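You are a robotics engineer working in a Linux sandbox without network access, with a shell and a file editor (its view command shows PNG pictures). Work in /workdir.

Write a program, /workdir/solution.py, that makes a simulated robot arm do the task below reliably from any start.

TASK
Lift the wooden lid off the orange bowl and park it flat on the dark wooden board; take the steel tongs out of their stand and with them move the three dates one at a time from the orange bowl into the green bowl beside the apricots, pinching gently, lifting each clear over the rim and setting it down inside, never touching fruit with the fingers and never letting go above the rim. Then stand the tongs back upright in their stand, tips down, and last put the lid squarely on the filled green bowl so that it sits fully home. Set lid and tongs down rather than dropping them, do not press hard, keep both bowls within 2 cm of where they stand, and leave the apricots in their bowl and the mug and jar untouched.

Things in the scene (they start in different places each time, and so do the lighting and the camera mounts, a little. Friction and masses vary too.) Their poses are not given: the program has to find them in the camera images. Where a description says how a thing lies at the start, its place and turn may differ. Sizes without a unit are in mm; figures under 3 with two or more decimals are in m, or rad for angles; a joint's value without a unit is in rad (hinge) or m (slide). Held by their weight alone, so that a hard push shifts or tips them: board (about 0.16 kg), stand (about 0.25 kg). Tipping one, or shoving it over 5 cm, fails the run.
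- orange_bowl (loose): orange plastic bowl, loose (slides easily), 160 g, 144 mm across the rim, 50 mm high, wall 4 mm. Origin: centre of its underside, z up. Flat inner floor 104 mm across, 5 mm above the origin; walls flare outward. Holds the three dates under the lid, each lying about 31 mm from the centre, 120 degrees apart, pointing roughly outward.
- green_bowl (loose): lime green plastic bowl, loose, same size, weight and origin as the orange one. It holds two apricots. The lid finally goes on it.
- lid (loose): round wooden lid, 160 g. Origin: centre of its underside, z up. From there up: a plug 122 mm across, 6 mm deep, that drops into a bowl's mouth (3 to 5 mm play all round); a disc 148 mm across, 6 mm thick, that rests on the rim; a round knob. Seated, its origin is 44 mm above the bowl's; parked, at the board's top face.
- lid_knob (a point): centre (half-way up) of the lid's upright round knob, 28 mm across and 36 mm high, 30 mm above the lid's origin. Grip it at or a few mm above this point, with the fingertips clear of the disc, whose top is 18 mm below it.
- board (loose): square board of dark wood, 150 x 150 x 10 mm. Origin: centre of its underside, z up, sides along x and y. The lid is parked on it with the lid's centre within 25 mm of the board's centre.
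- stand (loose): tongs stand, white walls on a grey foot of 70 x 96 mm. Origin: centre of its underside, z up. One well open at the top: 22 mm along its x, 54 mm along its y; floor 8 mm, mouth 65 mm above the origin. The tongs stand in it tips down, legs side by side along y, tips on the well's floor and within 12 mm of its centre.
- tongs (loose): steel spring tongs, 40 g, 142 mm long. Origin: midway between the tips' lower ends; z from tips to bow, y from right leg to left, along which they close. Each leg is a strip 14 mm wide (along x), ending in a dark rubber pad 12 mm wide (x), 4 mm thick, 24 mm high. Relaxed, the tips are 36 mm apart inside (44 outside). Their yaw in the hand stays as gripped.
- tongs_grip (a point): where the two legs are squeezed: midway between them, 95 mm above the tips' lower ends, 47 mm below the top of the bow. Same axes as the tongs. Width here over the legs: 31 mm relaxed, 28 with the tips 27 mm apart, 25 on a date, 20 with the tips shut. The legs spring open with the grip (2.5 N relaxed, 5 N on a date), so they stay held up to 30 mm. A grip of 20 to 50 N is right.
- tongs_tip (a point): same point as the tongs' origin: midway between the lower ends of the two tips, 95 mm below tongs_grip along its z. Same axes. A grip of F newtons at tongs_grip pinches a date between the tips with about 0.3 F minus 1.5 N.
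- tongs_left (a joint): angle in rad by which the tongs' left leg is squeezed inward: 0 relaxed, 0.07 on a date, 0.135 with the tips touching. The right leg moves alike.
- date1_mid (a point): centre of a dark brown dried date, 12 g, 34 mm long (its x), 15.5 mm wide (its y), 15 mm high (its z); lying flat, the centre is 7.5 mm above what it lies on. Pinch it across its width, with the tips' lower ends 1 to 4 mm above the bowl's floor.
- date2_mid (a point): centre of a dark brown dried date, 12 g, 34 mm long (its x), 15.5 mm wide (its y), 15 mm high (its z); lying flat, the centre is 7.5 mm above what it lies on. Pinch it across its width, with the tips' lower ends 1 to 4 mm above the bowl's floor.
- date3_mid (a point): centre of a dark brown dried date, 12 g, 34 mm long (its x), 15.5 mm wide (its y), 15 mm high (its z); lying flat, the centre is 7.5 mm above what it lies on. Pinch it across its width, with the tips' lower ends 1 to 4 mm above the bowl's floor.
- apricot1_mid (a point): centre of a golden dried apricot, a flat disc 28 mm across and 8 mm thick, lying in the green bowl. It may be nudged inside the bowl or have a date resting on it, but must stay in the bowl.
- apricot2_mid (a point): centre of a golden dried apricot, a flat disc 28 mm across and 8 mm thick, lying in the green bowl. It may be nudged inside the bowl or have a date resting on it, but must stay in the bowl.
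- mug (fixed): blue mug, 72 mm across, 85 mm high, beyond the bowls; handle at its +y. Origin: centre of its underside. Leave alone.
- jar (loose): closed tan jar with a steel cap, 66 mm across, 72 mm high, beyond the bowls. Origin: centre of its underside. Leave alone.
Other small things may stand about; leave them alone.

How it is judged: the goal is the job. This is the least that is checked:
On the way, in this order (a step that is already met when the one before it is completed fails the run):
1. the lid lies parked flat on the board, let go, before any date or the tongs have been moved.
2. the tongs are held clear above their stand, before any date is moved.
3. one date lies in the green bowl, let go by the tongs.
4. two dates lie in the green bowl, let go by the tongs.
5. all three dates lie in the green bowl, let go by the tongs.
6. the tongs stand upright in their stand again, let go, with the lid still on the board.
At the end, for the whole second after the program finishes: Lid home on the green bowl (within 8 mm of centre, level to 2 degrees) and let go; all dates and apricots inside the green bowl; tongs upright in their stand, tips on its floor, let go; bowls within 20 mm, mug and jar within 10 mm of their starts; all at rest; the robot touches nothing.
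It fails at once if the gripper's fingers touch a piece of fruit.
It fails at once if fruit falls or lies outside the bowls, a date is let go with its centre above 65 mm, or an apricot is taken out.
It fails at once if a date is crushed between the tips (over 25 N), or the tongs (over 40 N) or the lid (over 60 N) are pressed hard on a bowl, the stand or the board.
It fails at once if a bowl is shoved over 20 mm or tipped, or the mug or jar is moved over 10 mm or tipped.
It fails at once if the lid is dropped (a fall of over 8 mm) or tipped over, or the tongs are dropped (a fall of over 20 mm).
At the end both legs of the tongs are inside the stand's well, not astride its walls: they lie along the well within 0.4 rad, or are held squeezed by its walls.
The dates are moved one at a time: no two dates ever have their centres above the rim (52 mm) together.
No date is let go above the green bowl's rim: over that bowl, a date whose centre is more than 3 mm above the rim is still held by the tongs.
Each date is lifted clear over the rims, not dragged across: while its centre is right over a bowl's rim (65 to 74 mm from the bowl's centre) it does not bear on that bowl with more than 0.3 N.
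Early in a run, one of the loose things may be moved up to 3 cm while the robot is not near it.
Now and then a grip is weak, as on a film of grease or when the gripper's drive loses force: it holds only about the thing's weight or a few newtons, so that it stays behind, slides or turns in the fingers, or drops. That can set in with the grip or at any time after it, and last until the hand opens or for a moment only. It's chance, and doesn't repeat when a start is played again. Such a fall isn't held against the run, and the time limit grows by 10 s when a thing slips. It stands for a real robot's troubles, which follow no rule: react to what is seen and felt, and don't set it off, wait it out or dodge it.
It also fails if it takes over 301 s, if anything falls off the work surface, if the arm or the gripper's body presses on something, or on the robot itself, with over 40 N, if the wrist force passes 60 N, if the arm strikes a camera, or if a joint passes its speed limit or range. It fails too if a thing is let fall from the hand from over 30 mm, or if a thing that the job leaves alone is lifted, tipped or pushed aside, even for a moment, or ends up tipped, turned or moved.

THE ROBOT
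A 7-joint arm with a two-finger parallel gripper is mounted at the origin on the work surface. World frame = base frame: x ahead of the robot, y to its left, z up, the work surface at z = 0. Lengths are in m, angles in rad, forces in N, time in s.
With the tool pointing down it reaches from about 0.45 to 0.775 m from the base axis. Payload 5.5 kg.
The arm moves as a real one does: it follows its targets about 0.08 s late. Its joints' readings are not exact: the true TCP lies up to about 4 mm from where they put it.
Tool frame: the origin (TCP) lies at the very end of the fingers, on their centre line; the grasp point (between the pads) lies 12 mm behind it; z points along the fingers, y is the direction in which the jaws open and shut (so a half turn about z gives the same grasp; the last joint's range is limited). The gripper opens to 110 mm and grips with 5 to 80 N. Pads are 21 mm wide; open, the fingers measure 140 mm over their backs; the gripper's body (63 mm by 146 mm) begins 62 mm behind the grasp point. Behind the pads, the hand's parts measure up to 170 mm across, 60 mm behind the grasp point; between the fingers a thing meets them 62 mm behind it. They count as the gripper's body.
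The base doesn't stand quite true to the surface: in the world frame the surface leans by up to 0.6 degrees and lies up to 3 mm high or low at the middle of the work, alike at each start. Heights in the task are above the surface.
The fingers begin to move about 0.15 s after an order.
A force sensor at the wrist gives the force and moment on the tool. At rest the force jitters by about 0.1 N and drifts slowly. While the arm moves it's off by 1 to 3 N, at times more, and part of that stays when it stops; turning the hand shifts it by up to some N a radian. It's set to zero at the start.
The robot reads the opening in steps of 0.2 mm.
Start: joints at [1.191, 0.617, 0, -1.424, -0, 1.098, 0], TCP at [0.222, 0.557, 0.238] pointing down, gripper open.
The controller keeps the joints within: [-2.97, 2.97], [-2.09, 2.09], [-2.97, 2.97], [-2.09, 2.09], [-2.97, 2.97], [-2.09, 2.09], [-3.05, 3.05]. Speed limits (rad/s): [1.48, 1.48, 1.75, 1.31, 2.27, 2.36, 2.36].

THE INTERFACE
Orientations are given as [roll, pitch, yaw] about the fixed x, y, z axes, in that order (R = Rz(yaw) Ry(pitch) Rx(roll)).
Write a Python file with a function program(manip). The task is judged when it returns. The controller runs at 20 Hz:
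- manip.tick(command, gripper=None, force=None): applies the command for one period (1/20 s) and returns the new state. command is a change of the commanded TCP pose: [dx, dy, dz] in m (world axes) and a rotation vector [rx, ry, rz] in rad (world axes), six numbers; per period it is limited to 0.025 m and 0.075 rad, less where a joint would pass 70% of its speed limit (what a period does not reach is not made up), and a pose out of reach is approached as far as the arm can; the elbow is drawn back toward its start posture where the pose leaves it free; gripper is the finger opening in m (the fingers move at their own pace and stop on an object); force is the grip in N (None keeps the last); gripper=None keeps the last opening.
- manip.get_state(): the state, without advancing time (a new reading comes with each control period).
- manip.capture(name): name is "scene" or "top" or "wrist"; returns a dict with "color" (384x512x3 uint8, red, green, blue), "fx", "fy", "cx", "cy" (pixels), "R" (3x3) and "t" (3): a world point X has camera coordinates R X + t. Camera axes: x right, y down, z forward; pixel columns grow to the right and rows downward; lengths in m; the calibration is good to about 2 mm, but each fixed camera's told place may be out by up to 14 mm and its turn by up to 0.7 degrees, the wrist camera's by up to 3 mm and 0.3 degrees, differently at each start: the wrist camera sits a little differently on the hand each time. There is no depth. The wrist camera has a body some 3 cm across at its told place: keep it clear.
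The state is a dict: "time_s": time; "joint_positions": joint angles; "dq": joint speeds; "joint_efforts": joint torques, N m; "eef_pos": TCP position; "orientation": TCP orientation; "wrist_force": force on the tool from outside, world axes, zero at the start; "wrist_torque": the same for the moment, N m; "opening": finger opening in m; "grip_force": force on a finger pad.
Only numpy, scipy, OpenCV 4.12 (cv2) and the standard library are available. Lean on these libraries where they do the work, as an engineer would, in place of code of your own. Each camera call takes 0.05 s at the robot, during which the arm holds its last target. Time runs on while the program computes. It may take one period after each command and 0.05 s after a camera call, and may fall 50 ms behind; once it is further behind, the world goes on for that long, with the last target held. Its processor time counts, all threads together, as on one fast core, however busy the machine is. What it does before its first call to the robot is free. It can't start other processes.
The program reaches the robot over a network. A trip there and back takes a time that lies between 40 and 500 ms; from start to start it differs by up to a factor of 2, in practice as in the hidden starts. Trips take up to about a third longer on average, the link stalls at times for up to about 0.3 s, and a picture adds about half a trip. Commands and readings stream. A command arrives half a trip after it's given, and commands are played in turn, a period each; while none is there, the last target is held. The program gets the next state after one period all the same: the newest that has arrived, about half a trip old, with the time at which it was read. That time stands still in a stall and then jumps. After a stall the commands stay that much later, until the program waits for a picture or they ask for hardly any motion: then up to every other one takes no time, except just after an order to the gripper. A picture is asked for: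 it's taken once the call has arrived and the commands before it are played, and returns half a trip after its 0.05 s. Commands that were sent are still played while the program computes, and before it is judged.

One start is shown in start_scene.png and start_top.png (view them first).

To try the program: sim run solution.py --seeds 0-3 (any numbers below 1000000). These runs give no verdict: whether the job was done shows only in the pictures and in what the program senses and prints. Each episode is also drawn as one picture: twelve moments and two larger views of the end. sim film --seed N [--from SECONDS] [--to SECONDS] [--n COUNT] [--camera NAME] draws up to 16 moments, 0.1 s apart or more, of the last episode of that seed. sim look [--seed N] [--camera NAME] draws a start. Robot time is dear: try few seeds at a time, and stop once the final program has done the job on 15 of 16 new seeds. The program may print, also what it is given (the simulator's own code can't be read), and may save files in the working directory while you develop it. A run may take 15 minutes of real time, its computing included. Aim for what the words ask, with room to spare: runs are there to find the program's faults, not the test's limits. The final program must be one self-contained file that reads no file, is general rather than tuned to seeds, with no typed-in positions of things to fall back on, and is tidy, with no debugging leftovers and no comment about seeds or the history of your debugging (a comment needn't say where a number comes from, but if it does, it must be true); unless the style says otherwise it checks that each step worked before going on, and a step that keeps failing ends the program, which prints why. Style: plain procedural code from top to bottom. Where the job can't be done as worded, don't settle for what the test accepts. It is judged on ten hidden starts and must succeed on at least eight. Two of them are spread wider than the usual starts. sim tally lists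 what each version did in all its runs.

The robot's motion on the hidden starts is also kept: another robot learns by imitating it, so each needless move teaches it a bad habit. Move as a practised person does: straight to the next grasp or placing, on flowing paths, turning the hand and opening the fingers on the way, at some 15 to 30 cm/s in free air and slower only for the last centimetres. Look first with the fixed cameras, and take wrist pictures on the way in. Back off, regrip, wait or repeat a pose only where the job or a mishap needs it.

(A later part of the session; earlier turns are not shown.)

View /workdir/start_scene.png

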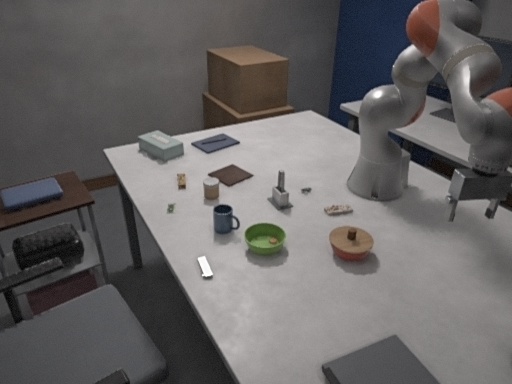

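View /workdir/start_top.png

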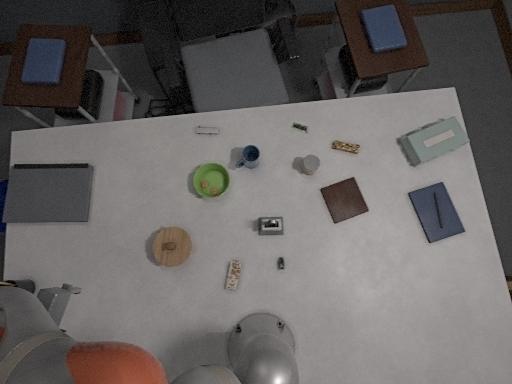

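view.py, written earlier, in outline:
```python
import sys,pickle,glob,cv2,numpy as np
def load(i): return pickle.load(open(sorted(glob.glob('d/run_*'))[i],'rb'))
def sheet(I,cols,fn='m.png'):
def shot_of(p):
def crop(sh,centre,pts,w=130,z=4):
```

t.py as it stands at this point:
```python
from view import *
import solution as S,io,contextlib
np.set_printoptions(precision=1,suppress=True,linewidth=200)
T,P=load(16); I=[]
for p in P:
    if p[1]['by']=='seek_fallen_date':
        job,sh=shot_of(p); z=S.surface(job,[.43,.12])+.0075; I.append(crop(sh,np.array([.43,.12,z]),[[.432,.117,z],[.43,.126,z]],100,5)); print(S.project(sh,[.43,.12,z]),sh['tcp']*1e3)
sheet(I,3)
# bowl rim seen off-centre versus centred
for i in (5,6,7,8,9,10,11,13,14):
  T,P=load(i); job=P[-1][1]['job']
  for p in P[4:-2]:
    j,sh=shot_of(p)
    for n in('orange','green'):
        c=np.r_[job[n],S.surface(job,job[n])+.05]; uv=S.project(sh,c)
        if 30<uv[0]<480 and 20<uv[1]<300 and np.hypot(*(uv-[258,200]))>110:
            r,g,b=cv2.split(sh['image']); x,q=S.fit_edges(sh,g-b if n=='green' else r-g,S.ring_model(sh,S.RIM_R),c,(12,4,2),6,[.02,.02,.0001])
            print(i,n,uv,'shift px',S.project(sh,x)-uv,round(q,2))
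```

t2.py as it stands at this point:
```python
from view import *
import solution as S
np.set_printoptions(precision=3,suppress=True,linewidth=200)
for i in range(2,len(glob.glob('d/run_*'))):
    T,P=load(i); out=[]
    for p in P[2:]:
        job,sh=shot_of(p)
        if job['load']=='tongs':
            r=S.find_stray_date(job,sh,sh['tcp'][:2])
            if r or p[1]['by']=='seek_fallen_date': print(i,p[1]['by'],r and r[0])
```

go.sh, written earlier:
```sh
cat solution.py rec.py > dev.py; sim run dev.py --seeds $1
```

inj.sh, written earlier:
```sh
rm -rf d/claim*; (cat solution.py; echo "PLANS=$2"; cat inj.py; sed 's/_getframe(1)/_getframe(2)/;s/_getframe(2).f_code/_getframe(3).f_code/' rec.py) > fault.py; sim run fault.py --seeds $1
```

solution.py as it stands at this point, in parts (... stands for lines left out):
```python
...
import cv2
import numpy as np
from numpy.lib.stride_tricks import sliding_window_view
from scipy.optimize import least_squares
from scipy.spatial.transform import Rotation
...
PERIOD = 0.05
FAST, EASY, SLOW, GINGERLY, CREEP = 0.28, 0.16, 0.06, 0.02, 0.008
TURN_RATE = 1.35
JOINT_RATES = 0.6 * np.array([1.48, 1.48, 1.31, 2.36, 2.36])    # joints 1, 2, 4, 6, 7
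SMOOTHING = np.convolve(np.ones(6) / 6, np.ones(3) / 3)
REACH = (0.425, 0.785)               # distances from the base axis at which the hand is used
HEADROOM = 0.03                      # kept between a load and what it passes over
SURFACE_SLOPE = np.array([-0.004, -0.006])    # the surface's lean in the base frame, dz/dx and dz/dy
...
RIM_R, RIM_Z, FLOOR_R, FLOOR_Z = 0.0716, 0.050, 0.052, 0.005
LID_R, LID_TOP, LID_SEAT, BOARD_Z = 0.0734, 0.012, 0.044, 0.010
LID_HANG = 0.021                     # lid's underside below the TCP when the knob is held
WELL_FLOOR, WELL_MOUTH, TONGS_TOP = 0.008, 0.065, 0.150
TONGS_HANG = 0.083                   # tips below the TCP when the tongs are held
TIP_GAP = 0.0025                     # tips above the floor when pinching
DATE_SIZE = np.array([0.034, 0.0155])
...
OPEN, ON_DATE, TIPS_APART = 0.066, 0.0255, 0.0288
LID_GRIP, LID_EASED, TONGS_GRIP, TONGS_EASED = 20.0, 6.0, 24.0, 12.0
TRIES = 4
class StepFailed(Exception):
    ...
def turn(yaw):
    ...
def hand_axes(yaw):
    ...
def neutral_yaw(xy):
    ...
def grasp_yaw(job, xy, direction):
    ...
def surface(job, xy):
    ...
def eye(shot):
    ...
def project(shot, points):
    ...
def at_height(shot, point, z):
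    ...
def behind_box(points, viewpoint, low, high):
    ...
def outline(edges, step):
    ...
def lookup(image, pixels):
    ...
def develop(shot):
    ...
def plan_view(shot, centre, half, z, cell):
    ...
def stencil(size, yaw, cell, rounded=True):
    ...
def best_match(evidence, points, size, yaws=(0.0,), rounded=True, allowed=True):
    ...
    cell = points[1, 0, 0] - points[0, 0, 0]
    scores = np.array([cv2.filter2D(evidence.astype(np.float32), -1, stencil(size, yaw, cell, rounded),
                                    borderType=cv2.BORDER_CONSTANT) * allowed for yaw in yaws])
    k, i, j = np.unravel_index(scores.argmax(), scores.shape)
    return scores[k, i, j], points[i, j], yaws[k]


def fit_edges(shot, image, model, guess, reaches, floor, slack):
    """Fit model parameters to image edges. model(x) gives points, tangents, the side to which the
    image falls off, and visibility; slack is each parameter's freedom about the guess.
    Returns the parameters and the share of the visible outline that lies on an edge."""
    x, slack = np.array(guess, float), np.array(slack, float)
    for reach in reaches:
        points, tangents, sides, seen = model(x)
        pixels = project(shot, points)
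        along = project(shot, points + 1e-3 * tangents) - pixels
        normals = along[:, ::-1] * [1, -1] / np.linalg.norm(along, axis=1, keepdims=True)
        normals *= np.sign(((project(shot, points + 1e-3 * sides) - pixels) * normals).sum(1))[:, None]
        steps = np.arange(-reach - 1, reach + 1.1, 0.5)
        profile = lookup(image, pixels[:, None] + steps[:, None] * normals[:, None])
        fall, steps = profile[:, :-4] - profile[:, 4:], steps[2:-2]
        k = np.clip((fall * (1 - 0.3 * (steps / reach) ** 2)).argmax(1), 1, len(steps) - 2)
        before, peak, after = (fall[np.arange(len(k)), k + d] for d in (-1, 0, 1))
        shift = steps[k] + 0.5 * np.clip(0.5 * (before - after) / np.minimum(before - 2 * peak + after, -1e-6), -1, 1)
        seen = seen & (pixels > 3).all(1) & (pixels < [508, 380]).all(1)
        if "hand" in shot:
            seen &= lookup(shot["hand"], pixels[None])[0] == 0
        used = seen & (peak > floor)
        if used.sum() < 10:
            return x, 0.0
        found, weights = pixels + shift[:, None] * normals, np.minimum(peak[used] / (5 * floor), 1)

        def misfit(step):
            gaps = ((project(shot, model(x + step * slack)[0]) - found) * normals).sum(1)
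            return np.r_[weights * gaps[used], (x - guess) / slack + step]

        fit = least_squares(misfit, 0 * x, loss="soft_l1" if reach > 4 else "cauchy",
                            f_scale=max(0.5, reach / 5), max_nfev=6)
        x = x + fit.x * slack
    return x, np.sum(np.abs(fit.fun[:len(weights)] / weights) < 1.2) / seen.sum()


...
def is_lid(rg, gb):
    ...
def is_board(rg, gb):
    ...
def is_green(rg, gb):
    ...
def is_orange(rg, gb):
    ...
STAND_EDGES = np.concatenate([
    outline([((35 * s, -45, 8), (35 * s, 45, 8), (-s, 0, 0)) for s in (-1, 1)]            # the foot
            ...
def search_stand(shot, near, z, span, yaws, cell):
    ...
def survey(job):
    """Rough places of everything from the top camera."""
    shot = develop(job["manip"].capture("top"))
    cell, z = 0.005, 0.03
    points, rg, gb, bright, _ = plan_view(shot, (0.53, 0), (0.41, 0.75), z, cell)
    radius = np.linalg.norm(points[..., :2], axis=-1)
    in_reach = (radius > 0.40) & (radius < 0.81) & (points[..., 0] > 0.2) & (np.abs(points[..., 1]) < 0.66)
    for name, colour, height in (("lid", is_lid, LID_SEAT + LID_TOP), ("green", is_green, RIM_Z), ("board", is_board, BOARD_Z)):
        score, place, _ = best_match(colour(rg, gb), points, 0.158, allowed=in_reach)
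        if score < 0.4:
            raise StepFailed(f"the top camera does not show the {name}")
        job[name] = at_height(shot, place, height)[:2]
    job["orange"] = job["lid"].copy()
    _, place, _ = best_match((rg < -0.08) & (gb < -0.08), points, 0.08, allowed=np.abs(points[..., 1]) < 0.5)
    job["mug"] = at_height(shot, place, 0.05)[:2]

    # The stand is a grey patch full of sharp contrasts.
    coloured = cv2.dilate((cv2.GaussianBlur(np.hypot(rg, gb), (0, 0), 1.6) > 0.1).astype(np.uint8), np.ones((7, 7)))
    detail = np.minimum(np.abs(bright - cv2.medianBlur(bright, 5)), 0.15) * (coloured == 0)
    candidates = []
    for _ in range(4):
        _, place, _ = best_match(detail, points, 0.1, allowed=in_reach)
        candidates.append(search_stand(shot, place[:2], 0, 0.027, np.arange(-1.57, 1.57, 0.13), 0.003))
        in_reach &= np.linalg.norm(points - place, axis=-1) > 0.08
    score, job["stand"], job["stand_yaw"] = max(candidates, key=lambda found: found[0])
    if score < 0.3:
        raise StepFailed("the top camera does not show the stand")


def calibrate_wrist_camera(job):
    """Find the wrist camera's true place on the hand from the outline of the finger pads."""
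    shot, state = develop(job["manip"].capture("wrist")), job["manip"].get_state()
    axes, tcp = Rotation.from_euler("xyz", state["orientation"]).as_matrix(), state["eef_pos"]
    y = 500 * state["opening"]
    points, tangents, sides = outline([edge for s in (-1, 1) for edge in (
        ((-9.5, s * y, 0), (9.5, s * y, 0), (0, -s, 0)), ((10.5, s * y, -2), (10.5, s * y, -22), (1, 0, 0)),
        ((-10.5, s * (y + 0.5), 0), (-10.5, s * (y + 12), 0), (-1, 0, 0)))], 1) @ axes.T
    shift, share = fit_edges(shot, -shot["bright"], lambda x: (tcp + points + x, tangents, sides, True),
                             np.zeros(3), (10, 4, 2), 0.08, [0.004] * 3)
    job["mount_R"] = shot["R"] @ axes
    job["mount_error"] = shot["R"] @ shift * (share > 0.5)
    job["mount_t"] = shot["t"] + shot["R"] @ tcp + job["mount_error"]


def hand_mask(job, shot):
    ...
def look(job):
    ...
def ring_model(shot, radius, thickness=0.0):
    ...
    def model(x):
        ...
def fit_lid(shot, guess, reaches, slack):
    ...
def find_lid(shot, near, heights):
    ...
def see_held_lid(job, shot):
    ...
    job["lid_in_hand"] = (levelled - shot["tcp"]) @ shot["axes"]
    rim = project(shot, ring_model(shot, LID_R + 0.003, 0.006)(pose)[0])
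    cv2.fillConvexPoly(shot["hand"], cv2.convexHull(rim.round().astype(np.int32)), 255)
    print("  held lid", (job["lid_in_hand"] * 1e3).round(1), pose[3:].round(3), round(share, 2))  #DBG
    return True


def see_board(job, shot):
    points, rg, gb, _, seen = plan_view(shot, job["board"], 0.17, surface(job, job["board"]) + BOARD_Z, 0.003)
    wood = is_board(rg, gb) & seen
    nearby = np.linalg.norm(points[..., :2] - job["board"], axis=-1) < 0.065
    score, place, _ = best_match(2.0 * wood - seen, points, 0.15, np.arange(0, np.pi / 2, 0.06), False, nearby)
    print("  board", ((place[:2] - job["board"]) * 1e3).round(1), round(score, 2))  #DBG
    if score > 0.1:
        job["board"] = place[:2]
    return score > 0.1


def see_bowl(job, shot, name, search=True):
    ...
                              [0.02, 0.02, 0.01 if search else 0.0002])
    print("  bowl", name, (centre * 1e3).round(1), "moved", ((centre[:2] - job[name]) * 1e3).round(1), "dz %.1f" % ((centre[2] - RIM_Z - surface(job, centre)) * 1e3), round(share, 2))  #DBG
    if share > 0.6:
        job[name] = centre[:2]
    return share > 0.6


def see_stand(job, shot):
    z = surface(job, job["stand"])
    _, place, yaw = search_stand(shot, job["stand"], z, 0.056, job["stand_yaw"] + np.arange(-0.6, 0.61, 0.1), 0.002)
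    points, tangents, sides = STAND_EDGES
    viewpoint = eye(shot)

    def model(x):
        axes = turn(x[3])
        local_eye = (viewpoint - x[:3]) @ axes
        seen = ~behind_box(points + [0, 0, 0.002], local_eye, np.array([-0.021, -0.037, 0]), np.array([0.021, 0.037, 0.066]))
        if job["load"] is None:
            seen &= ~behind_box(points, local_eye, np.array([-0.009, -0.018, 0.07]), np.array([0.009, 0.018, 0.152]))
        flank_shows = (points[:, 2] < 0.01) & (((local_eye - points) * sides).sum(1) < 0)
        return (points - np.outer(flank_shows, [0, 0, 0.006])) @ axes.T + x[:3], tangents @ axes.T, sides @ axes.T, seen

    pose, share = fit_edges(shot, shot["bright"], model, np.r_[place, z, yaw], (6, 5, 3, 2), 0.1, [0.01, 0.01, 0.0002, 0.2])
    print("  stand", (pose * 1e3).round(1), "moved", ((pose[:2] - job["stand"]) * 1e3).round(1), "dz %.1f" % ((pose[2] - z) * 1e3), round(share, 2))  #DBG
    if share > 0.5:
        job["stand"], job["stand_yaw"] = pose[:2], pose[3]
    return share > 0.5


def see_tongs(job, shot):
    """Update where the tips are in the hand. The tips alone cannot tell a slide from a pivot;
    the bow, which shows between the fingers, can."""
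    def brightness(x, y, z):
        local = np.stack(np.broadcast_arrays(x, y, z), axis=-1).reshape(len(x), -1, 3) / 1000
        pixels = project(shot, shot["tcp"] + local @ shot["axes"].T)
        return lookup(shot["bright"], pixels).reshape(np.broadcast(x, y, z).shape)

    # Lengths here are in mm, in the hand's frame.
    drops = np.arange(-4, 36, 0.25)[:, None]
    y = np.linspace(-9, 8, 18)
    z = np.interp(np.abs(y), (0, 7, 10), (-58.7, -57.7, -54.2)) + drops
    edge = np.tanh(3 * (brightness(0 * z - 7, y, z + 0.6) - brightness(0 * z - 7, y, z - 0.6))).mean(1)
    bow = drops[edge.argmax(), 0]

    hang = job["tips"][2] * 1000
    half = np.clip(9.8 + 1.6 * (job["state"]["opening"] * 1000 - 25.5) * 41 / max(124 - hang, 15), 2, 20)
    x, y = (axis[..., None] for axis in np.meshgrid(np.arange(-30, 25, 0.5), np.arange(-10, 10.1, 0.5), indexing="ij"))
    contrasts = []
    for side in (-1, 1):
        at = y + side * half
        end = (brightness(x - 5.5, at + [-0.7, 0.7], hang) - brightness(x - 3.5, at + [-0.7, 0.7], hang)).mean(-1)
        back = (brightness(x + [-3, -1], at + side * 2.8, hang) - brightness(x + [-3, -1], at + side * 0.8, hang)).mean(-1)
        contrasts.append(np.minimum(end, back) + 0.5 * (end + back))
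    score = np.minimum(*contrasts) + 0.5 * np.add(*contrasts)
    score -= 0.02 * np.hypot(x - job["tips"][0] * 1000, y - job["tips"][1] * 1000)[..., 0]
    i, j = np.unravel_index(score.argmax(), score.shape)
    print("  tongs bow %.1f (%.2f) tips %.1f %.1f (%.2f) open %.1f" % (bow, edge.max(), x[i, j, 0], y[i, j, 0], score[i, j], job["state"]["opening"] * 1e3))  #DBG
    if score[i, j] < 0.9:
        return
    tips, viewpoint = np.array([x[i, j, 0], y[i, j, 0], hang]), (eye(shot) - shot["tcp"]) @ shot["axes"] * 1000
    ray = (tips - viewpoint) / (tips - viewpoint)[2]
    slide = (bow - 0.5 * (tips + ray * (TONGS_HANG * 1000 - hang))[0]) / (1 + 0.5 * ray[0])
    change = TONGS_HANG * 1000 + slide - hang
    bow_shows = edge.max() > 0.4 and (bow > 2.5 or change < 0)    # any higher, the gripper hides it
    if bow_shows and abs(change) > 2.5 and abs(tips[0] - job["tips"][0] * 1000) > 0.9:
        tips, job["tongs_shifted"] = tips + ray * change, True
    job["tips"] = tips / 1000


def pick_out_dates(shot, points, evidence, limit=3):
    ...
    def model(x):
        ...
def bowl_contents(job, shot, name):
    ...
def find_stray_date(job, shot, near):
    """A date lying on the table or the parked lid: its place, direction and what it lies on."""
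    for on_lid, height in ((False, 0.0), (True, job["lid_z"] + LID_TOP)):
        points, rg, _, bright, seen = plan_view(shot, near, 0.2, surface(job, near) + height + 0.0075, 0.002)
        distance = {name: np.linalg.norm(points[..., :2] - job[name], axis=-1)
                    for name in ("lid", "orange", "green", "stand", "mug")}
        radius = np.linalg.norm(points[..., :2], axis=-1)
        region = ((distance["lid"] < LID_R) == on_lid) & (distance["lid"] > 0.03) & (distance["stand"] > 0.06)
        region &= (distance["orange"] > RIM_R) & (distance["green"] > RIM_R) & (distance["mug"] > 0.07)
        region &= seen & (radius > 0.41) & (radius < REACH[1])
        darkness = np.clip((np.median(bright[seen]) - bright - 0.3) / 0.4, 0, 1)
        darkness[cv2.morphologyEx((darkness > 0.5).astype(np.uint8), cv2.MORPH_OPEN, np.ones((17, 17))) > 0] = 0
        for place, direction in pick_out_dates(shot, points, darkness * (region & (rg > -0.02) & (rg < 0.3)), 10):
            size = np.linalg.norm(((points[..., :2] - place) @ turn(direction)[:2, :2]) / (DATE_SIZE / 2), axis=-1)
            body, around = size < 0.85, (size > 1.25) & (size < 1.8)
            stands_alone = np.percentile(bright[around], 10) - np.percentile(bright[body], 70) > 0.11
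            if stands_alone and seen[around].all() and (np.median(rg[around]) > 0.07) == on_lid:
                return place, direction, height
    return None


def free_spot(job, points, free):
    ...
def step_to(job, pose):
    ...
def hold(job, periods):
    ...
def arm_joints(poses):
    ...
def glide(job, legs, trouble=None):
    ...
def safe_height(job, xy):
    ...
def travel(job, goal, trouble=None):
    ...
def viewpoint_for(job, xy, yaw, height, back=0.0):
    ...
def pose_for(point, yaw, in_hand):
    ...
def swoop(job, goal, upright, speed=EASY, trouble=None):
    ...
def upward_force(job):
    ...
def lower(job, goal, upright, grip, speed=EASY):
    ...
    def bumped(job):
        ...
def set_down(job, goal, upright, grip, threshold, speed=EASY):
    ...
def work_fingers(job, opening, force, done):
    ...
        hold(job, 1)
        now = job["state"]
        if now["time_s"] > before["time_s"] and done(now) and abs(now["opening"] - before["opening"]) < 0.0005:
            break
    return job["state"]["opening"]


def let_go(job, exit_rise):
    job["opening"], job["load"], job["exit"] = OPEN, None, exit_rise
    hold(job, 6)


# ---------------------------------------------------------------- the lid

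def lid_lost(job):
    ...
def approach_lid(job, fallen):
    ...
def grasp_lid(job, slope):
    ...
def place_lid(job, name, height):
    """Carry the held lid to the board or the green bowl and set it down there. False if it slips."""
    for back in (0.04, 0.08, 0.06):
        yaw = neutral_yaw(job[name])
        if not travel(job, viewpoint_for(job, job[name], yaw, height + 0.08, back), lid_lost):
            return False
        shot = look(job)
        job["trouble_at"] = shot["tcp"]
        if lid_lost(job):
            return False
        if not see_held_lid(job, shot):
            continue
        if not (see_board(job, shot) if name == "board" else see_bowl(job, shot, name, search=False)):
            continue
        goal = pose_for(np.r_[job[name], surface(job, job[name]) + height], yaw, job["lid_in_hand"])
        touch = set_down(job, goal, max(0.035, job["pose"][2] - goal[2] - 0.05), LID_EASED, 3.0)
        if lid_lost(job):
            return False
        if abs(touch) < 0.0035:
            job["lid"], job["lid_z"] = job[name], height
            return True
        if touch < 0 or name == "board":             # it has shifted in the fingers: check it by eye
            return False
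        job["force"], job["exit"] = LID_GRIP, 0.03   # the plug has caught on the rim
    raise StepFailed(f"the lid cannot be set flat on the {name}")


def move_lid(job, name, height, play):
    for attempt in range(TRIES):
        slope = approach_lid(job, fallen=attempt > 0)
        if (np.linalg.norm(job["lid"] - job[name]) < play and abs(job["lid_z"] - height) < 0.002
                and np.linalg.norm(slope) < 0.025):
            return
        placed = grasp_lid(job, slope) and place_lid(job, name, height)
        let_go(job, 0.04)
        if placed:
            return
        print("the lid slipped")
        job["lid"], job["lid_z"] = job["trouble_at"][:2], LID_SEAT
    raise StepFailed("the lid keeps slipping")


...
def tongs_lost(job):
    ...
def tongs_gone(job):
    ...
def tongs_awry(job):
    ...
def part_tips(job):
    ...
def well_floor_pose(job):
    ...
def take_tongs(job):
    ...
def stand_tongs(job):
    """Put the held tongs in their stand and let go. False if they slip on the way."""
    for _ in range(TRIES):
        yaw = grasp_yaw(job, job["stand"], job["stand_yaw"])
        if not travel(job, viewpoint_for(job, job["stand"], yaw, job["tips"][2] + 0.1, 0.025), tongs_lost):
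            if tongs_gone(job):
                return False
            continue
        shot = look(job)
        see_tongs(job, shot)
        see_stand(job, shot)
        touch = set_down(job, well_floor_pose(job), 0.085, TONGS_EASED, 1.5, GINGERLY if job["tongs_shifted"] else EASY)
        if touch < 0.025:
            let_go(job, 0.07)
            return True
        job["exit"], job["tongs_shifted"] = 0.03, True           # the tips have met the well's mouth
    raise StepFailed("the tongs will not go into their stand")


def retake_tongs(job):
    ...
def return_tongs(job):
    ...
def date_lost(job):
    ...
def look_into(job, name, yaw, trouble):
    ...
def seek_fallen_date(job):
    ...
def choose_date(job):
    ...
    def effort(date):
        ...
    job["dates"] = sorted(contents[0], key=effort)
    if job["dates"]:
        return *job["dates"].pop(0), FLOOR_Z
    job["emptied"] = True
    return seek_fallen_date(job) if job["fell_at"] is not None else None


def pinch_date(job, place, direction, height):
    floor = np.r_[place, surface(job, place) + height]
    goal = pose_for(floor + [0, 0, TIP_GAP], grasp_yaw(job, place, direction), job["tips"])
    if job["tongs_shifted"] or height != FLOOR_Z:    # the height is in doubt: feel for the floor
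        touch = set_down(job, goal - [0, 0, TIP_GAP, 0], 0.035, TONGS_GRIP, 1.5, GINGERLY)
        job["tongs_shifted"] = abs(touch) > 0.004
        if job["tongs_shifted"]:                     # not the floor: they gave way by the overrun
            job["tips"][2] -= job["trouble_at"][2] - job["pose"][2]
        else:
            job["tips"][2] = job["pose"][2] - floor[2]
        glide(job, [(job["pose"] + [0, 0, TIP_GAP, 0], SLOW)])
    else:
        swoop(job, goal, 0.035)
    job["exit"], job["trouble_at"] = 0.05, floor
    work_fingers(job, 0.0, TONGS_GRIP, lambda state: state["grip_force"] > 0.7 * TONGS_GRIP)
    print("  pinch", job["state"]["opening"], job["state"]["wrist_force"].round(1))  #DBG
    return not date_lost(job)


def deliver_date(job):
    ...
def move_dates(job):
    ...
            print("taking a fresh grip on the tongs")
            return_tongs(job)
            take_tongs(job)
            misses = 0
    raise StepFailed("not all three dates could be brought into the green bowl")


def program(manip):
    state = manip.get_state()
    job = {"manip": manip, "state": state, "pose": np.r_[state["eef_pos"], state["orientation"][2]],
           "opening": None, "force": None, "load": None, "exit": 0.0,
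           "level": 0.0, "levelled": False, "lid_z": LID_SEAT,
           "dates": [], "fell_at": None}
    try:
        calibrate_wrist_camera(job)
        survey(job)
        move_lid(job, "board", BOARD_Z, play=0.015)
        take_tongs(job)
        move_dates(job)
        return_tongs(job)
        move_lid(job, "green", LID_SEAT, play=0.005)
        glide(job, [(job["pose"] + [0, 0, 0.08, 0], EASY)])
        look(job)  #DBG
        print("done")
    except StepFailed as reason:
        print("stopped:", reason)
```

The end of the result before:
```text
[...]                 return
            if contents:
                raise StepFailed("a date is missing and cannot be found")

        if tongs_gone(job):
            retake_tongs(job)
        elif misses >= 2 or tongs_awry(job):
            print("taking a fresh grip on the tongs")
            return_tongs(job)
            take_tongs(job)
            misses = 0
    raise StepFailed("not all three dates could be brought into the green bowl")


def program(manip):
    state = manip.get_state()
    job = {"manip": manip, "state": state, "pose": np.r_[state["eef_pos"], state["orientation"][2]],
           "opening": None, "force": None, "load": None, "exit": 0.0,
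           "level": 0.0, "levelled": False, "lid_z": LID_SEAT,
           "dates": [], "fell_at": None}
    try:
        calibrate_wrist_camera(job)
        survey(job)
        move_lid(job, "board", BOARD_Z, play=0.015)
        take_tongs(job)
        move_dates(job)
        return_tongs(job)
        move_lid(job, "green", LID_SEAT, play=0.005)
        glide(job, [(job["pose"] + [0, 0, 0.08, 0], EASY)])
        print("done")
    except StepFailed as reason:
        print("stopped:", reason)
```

```bash
cd /workdir; cat > t.py <<'E'
from view import *
import solution as S
T,P=load(16); I=[]; po=S.pick_out_dates
def spy(shot,pts,ev,lim):
    d=po(shot,pts,ev,lim); print(pts[0,0,2],[(c.round(3),round(y,2)) for c,y in d]); I.append(cv2.resize(cv2.cvtColor((ev*255).astype('u1'),8),(500,500))); return d
S.pick_out_dates=spy
p=[p for p in P if p[1]['by']=='seek_fallen_date'][1]
job,sh=shot_of(p); print(S.find_stray_date(job,sh,sh['tcp'][:2])); I.append(cv2.resize(sh['color'][...,::-1],(500,500)))
z=S.surface(job,[.43,.12])+.0075; I.append(crop(sh,np.array([.43,.12,z]),[[.432,.117,z]],100,5))
sheet(I,3)
E
python3 t.py
```

View /workdir/m.png

```text
0.0008213965272348914 [(array([0.526, 0.322]), np.float64(0.5)), (array([0.48 , 0.213]), np.float64(1.79)), (array([0.502, 0.311]), np.float64(1.31)), (array([0.43 , 0.126]), np.float64(-0.04)), (array([0.596, 0.167]), np.float64(3.01)), (array([0.608, 0.307]), np.float64(2.79)), (array([0.518, 0.33 ]), np.float64(-0.22)), (array([0.554, 0.328]), np.float64(-0.01)), (array([0.609, 0.184]), np.float64(1.18)), (array([0.487, 0.197]), np.float64(2.66))]
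(array([0.42984776, 0.1255798 ]), np.float64(-0.035249962645715), 0.0)
```

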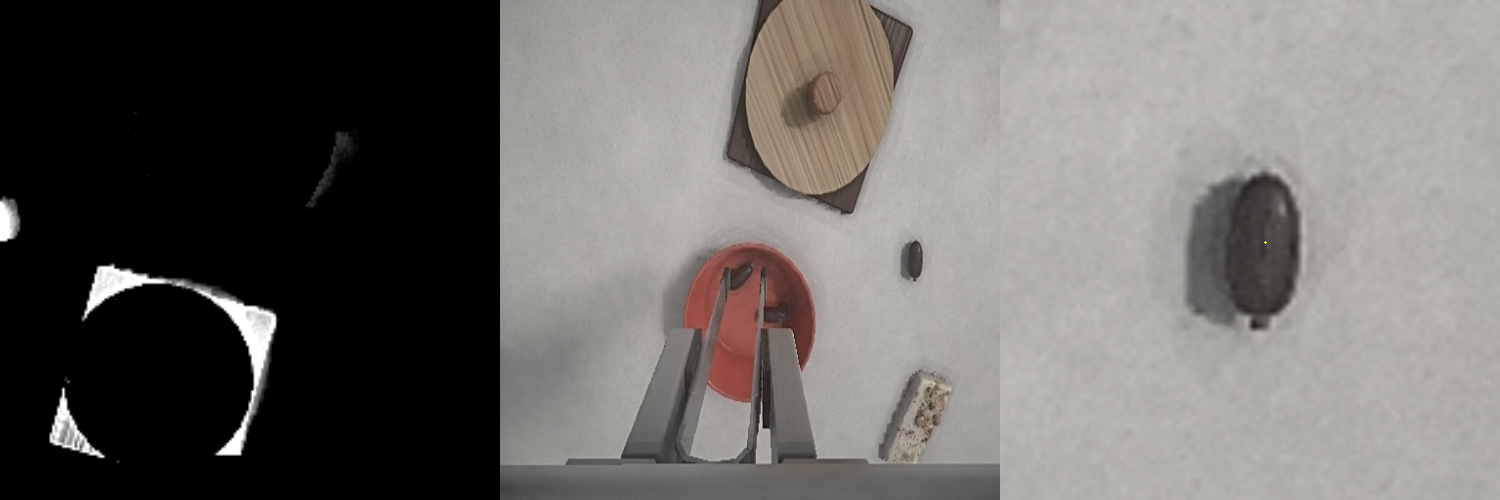

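```bash
cd /workdir; python3 - <<'E'
s=open('solution.py').read()
def rep(a,b):
    global s
    assert s.count(a)==1,a; s=s.replace(a,b)
rep('''        darkness[cv2.morphologyEx((darkness > 0.5).astype(np.uint8), cv2.MORPH_OPEN, np.ones((17, 17))) > 0] = 0\n''','')
rep("plan_view(shot, near, 0.2, surface(job, near) + height + 0.0075, 0.002)\n","plan_view(shot, near, 0.24, surface(job, near) + height + 0.0075, 0.002)\n        seen &= np.linalg.norm(points[..., :2] - near, axis=-1) < 0.235\n")
rep("(rg < 0.3)), 10):","(rg < 0.3)), 15):")
rep("guess, reaches, floor, slack):","guess, reaches, faintest, slack):")
rep("(peak > floor)","(peak > faintest)"); rep("(5 * floor)","(5 * faintest)")
rep('''    image falls off, and visibility; slack is each parameter's freedom about the guess.
''','''    image falls off, and visibility. Each pass searches as many pixels as its entry in reaches;
    slack is each parameter's freedom about the guess.
''')
rep('''    for name, colour, height in (("lid", is_lid, LID_SEAT + LID_TOP), ("green", is_green, RIM_Z), ("board", is_board, BOARD_Z)):
''','''    for name, colour, height in (("lid", is_lid, LID_SEAT + LID_TOP), ("green", is_green, RIM_Z),
                                 ("board", is_board, BOARD_Z)):
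''')
rep('''does not show the {name}")
        job[name] = at''','''does not show the {name} object")
        job[name] = at''')
s=s.replace('the {name} object")','anything like \'{name}\'")').replace("does not show anything like '{name}'","shows nothing like '{name}'")
rep('''f"the lid cannot be set flat on the {name}"''','''f"the lid cannot be set flat on '{name}'"''')
rep('''        touch = set_down(job, well_floor_pose(job), 0.085, TONGS_EASED, 1.5, GINGERLY if job["tongs_shifted"] else EASY)
        if touch < 0.025:''','''        speed = GINGERLY if job["tongs_shifted"] else EASY
        if set_down(job, well_floor_pose(job), 0.085, TONGS_EASED, 1.5, speed) < 0.025:''')
rep('''    _, place, yaw = search_stand(shot, job["stand"], z, 0.056, job["stand_yaw"] + np.arange(-0.6, 0.61, 0.1), 0.002)''','''    _, place, yaw = search_stand(shot, job["stand"], z, 0.056, job["stand_yaw"] + np.linspace(-0.6, 0.6, 13), 0.002)''')
rep('''        seen = ~behind_box(points + [0, 0, 0.002], local_eye, np.array([-0.021, -0.037, 0]), np.array([0.021, 0.037, 0.066]))
        if job["load"] is None:
            seen &= ~behind_box(points, local_eye, np.array([-0.009, -0.018, 0.07]), np.array([0.009, 0.018, 0.152]))''','''        seen = ~behind_box(points + [0, 0, 0.002], local_eye, (-0.021, -0.037, 0), (0.021, 0.037, 0.066))   # walls
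        if job["load"] is None:
            seen &= ~behind_box(points, local_eye, (-0.009, -0.018, 0.07), (0.009, 0.018, 0.152))           # tongs''')
rep('''        return (points - np.outer(flank_shows, [0, 0, 0.006])) @ axes.T + x[:3], tangents @ axes.T, sides @ axes.T, seen''','''        silhouette = points - np.outer(flank_shows, [0, 0, 0.006])
        return silhouette @ axes.T + x[:3], tangents @ axes.T, sides @ axes.T, seen''')
rep('''np.r_[place, z, yaw], (6, 5, 3, 2), 0.1, [0.01''','''np.r_[place, z, yaw], (6, 5, 3, 2), 0.1,\n                            [0.01''')
rep('''    y = 500 * state["opening"]
''','''    y = 1000 * state["opening"] / 2
''')
rep('''    half = np.clip(9.8 +''','''    # Each tip's distance from the middle follows from the opening and the legs' leverage.
    half = np.clip(9.8 +''')
rep('''    tips, viewpoint = np.array([x[i, j, 0]''','''    # The tips lie somewhere on this line of sight; a pivot moves the bow half as far as the tips.
    tips, viewpoint = np.array([x[i, j, 0]''')
rep('''def see_board(job, shot):
''','''def see_board(job, shot):
    """Update the board's place from the part of it that the held lid does not hide."""
''')
rep('''def see_stand(job, shot):
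''','''def see_stand(job, shot):
    """Update the stand's place and yaw."""
''')
rep('''def let_go(job, exit_rise):
''','''def let_go(job, exit_rise):
    """Open the fingers; the next move begins with a straight rise."""
''')
rep('''def move_lid(job, name, height, play):
''','''def move_lid(job, name, height, play):
    """Bring the lid to the board or the green bowl, taking it up again from wherever it slips to."""
''')
rep('''def pinch_date(job, place, direction, height):
''','''def pinch_date(job, place, direction, height):
    """Lower the tips around a date and squeeze. True if the date is between them."""
''')
i=s.index("def program")
s=s[:i]+'''def program(manip):
    state = manip.get_state()
    job = {
        "manip": manip, "state": state,
        "pose": np.r_[state["eef_pos"], state["orientation"][2]],    # as commanded
        "opening": None, "force": None,                              # as commanded
        "load": None,                                                # None, "lid" or "tongs"
        "exit": 0.0,                                                 # straight rise owed before the next move
        "level": 0.0, "levelled": False,                             # the surface's height at the base
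        "lid_z": LID_SEAT,
        "dates": [],                                                 # those last seen in the orange bowl
        "fell_at": None,                                             # where a date was lost
    }
    try:
        calibrate_wrist_camera(job)
        survey(job)
        move_lid(job, "board", BOARD_Z, play=0.015)
        print("the lid is parked on the board")
        take_tongs(job)
        move_dates(job)
        print("the dates are in the green bowl")
        return_tongs(job)
        print("the tongs are in their stand")
        move_lid(job, "green", LID_SEAT, play=0.005)
        glide(job, [(job["pose"] + [0, 0, 0.08, 0], EASY)])
        print("the lid is home on the green bowl")
    except StepFailed as reason:
        print("stopped:", reason)
'''
open('work.py','w').write(s)
open('solution.py','w').write(''.join(l for l in s.splitlines(True) if '#DBG' not in l))
E
awk 'length>120' solution.py; python3 t2.py; sed -i 's/cat solution.py/cat work.py/' go.sh inj.sh; time sim run solution.py --seeds 100-107
```

```text
        back = (brightness(x + [-3, -1], at + side * 2.8, hang) - brightness(x + [-3, -1], at + side * 0.8, hang)).mean(-1)
    apricot = cv2.dilate(cv2.morphologyEx(apricot.astype(np.uint8), cv2.MORPH_OPEN, np.ones((7, 7))), np.ones((7, 7))) > 0
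12 seek_fallen_date [0.427 0.11 ]
12 seek_fallen_date [0.426 0.11 ]
12 seek_fallen_date [0.426 0.108]
12 seek_fallen_date [0.425 0.11 ]
12 seek_fallen_date [0.424 0.109]
12 seek_fallen_date [0.424 0.109]
12 seek_fallen_date [0.424 0.109]
15 seek_fallen_date [0.504 0.104]
15 seek_fallen_date [0.504 0.103]
15 seek_fallen_date [0.504 0.104]
16 seek_fallen_date [0.433 0.117]
16 seek_fallen_date [0.431 0.116]
16 seek_fallen_date [0.432 0.117]
seed 100: ran (49.78 s, 0.94 s of it while the program computed)
  peaks (forces smoothed over 0.04 s; joint_speed as a share of its limit): {'wrist_N': 11.74, 'joint_speed': 0.59}
  printed:
    the lid is parked on the board
    the dates are in the green bowl
    the tongs are in their stand
    the lid is home on the green bowl
seed 101: ran (52.53 s, 0.92 s of it while the program computed)
  peaks (forces smoothed over 0.04 s; joint_speed as a share of its limit): {'wrist_N': 11.78, 'joint_speed': 0.57}
  printed:
    the lid is parked on the board
    the dates are in the green bowl
    the tongs are in their stand
    the lid is home on the green bowl
seed 102: ran (56.47 s, 0.86 s of it while the program computed)
  peaks (forces smoothed over 0.04 s; joint_speed as a share of its limit): {'wrist_N': 12.65, 'joint_speed': 0.56}
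  printed:
    the lid is parked on the board
    the dates are in the green bowl
    the tongs are in their stand
    the lid is home on the green bowl
seed 103: ran (51.21 s, 0.89 s of it while the program computed)
  peaks (forces smoothed over 0.04 s; joint_speed as a share of its limit): {'wrist_N': 12.22, 'joint_speed': 0.6}
  printed:
    the lid is parked on the board
    the dates are in the green bowl
    the tongs are in their stand
    the lid is home on the green bowl
seed 104: ran (57.92 s, 0.96 s of it while the program computed)
  peaks (forces smoothed over 0.04 s; joint_speed as a share of its limit): {'wrist_N': 14.11, 'joint_speed': 0.59}
  printed:
    the lid is parked on the board
    the dates are in the green bowl
    the tongs are in their stand
    the lid is home on the green bowl
seed 105: ran (49.68 s, 0.78 s of it while the program computed)
  peaks (forces smoothed over 0.04 s; joint_speed as a share of its limit): {'wrist_N': 12.96, 'joint_speed': 0.57}
  printed:
    the lid is parked on the board
    the dates are in the green bowl
    the tongs are in their stand
    the lid is home on the green bowl
seed 106: ran (52.48 s, 0.95 s of it while the program computed)
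  peaks (forces smoothed over 0.04 s; joint_speed as a share of its limit): {'wrist_N': 12.55, 'joint_speed': 0.6}
  printed:
    the lid is parked on the board
    the dates are in the green bowl
    the tongs are in their stand
    the lid is home on the green bowl
seed 107: ran (48.13 s, 0.77 s of it while the program computed)
  peaks (forces smoothed over 0.04 s; joint_speed as a share of its limit): {'wrist_N': 13.41, 'joint_speed': 0.6}
  printed:
    the lid is parked on the board
    the dates are in the green bowl
    the tongs are in their stand
    the lid is home on the green bowl
seed 100 drawn, picture: /workdir/pics/film_46_100.png
seed 101 drawn, picture: /workdir/pics/film_46_101.png
seed 102 drawn, picture: /workdir/pics/film_46_102.png
seed 103 drawn, picture: /workdir/pics/film_46_103.png
seed 104 drawn, picture: /workdir/pics/film_46_104.png
seed 105 drawn, picture: /workdir/pics/film_46_105.png
seed 106 drawn, picture: /workdir/pics/film_46_106.png
seed 107 drawn, picture: /workdir/pics/film_46_107.png
8 run

real	2m43.780s
user	0m0.028s
sys	0m0.012s
```

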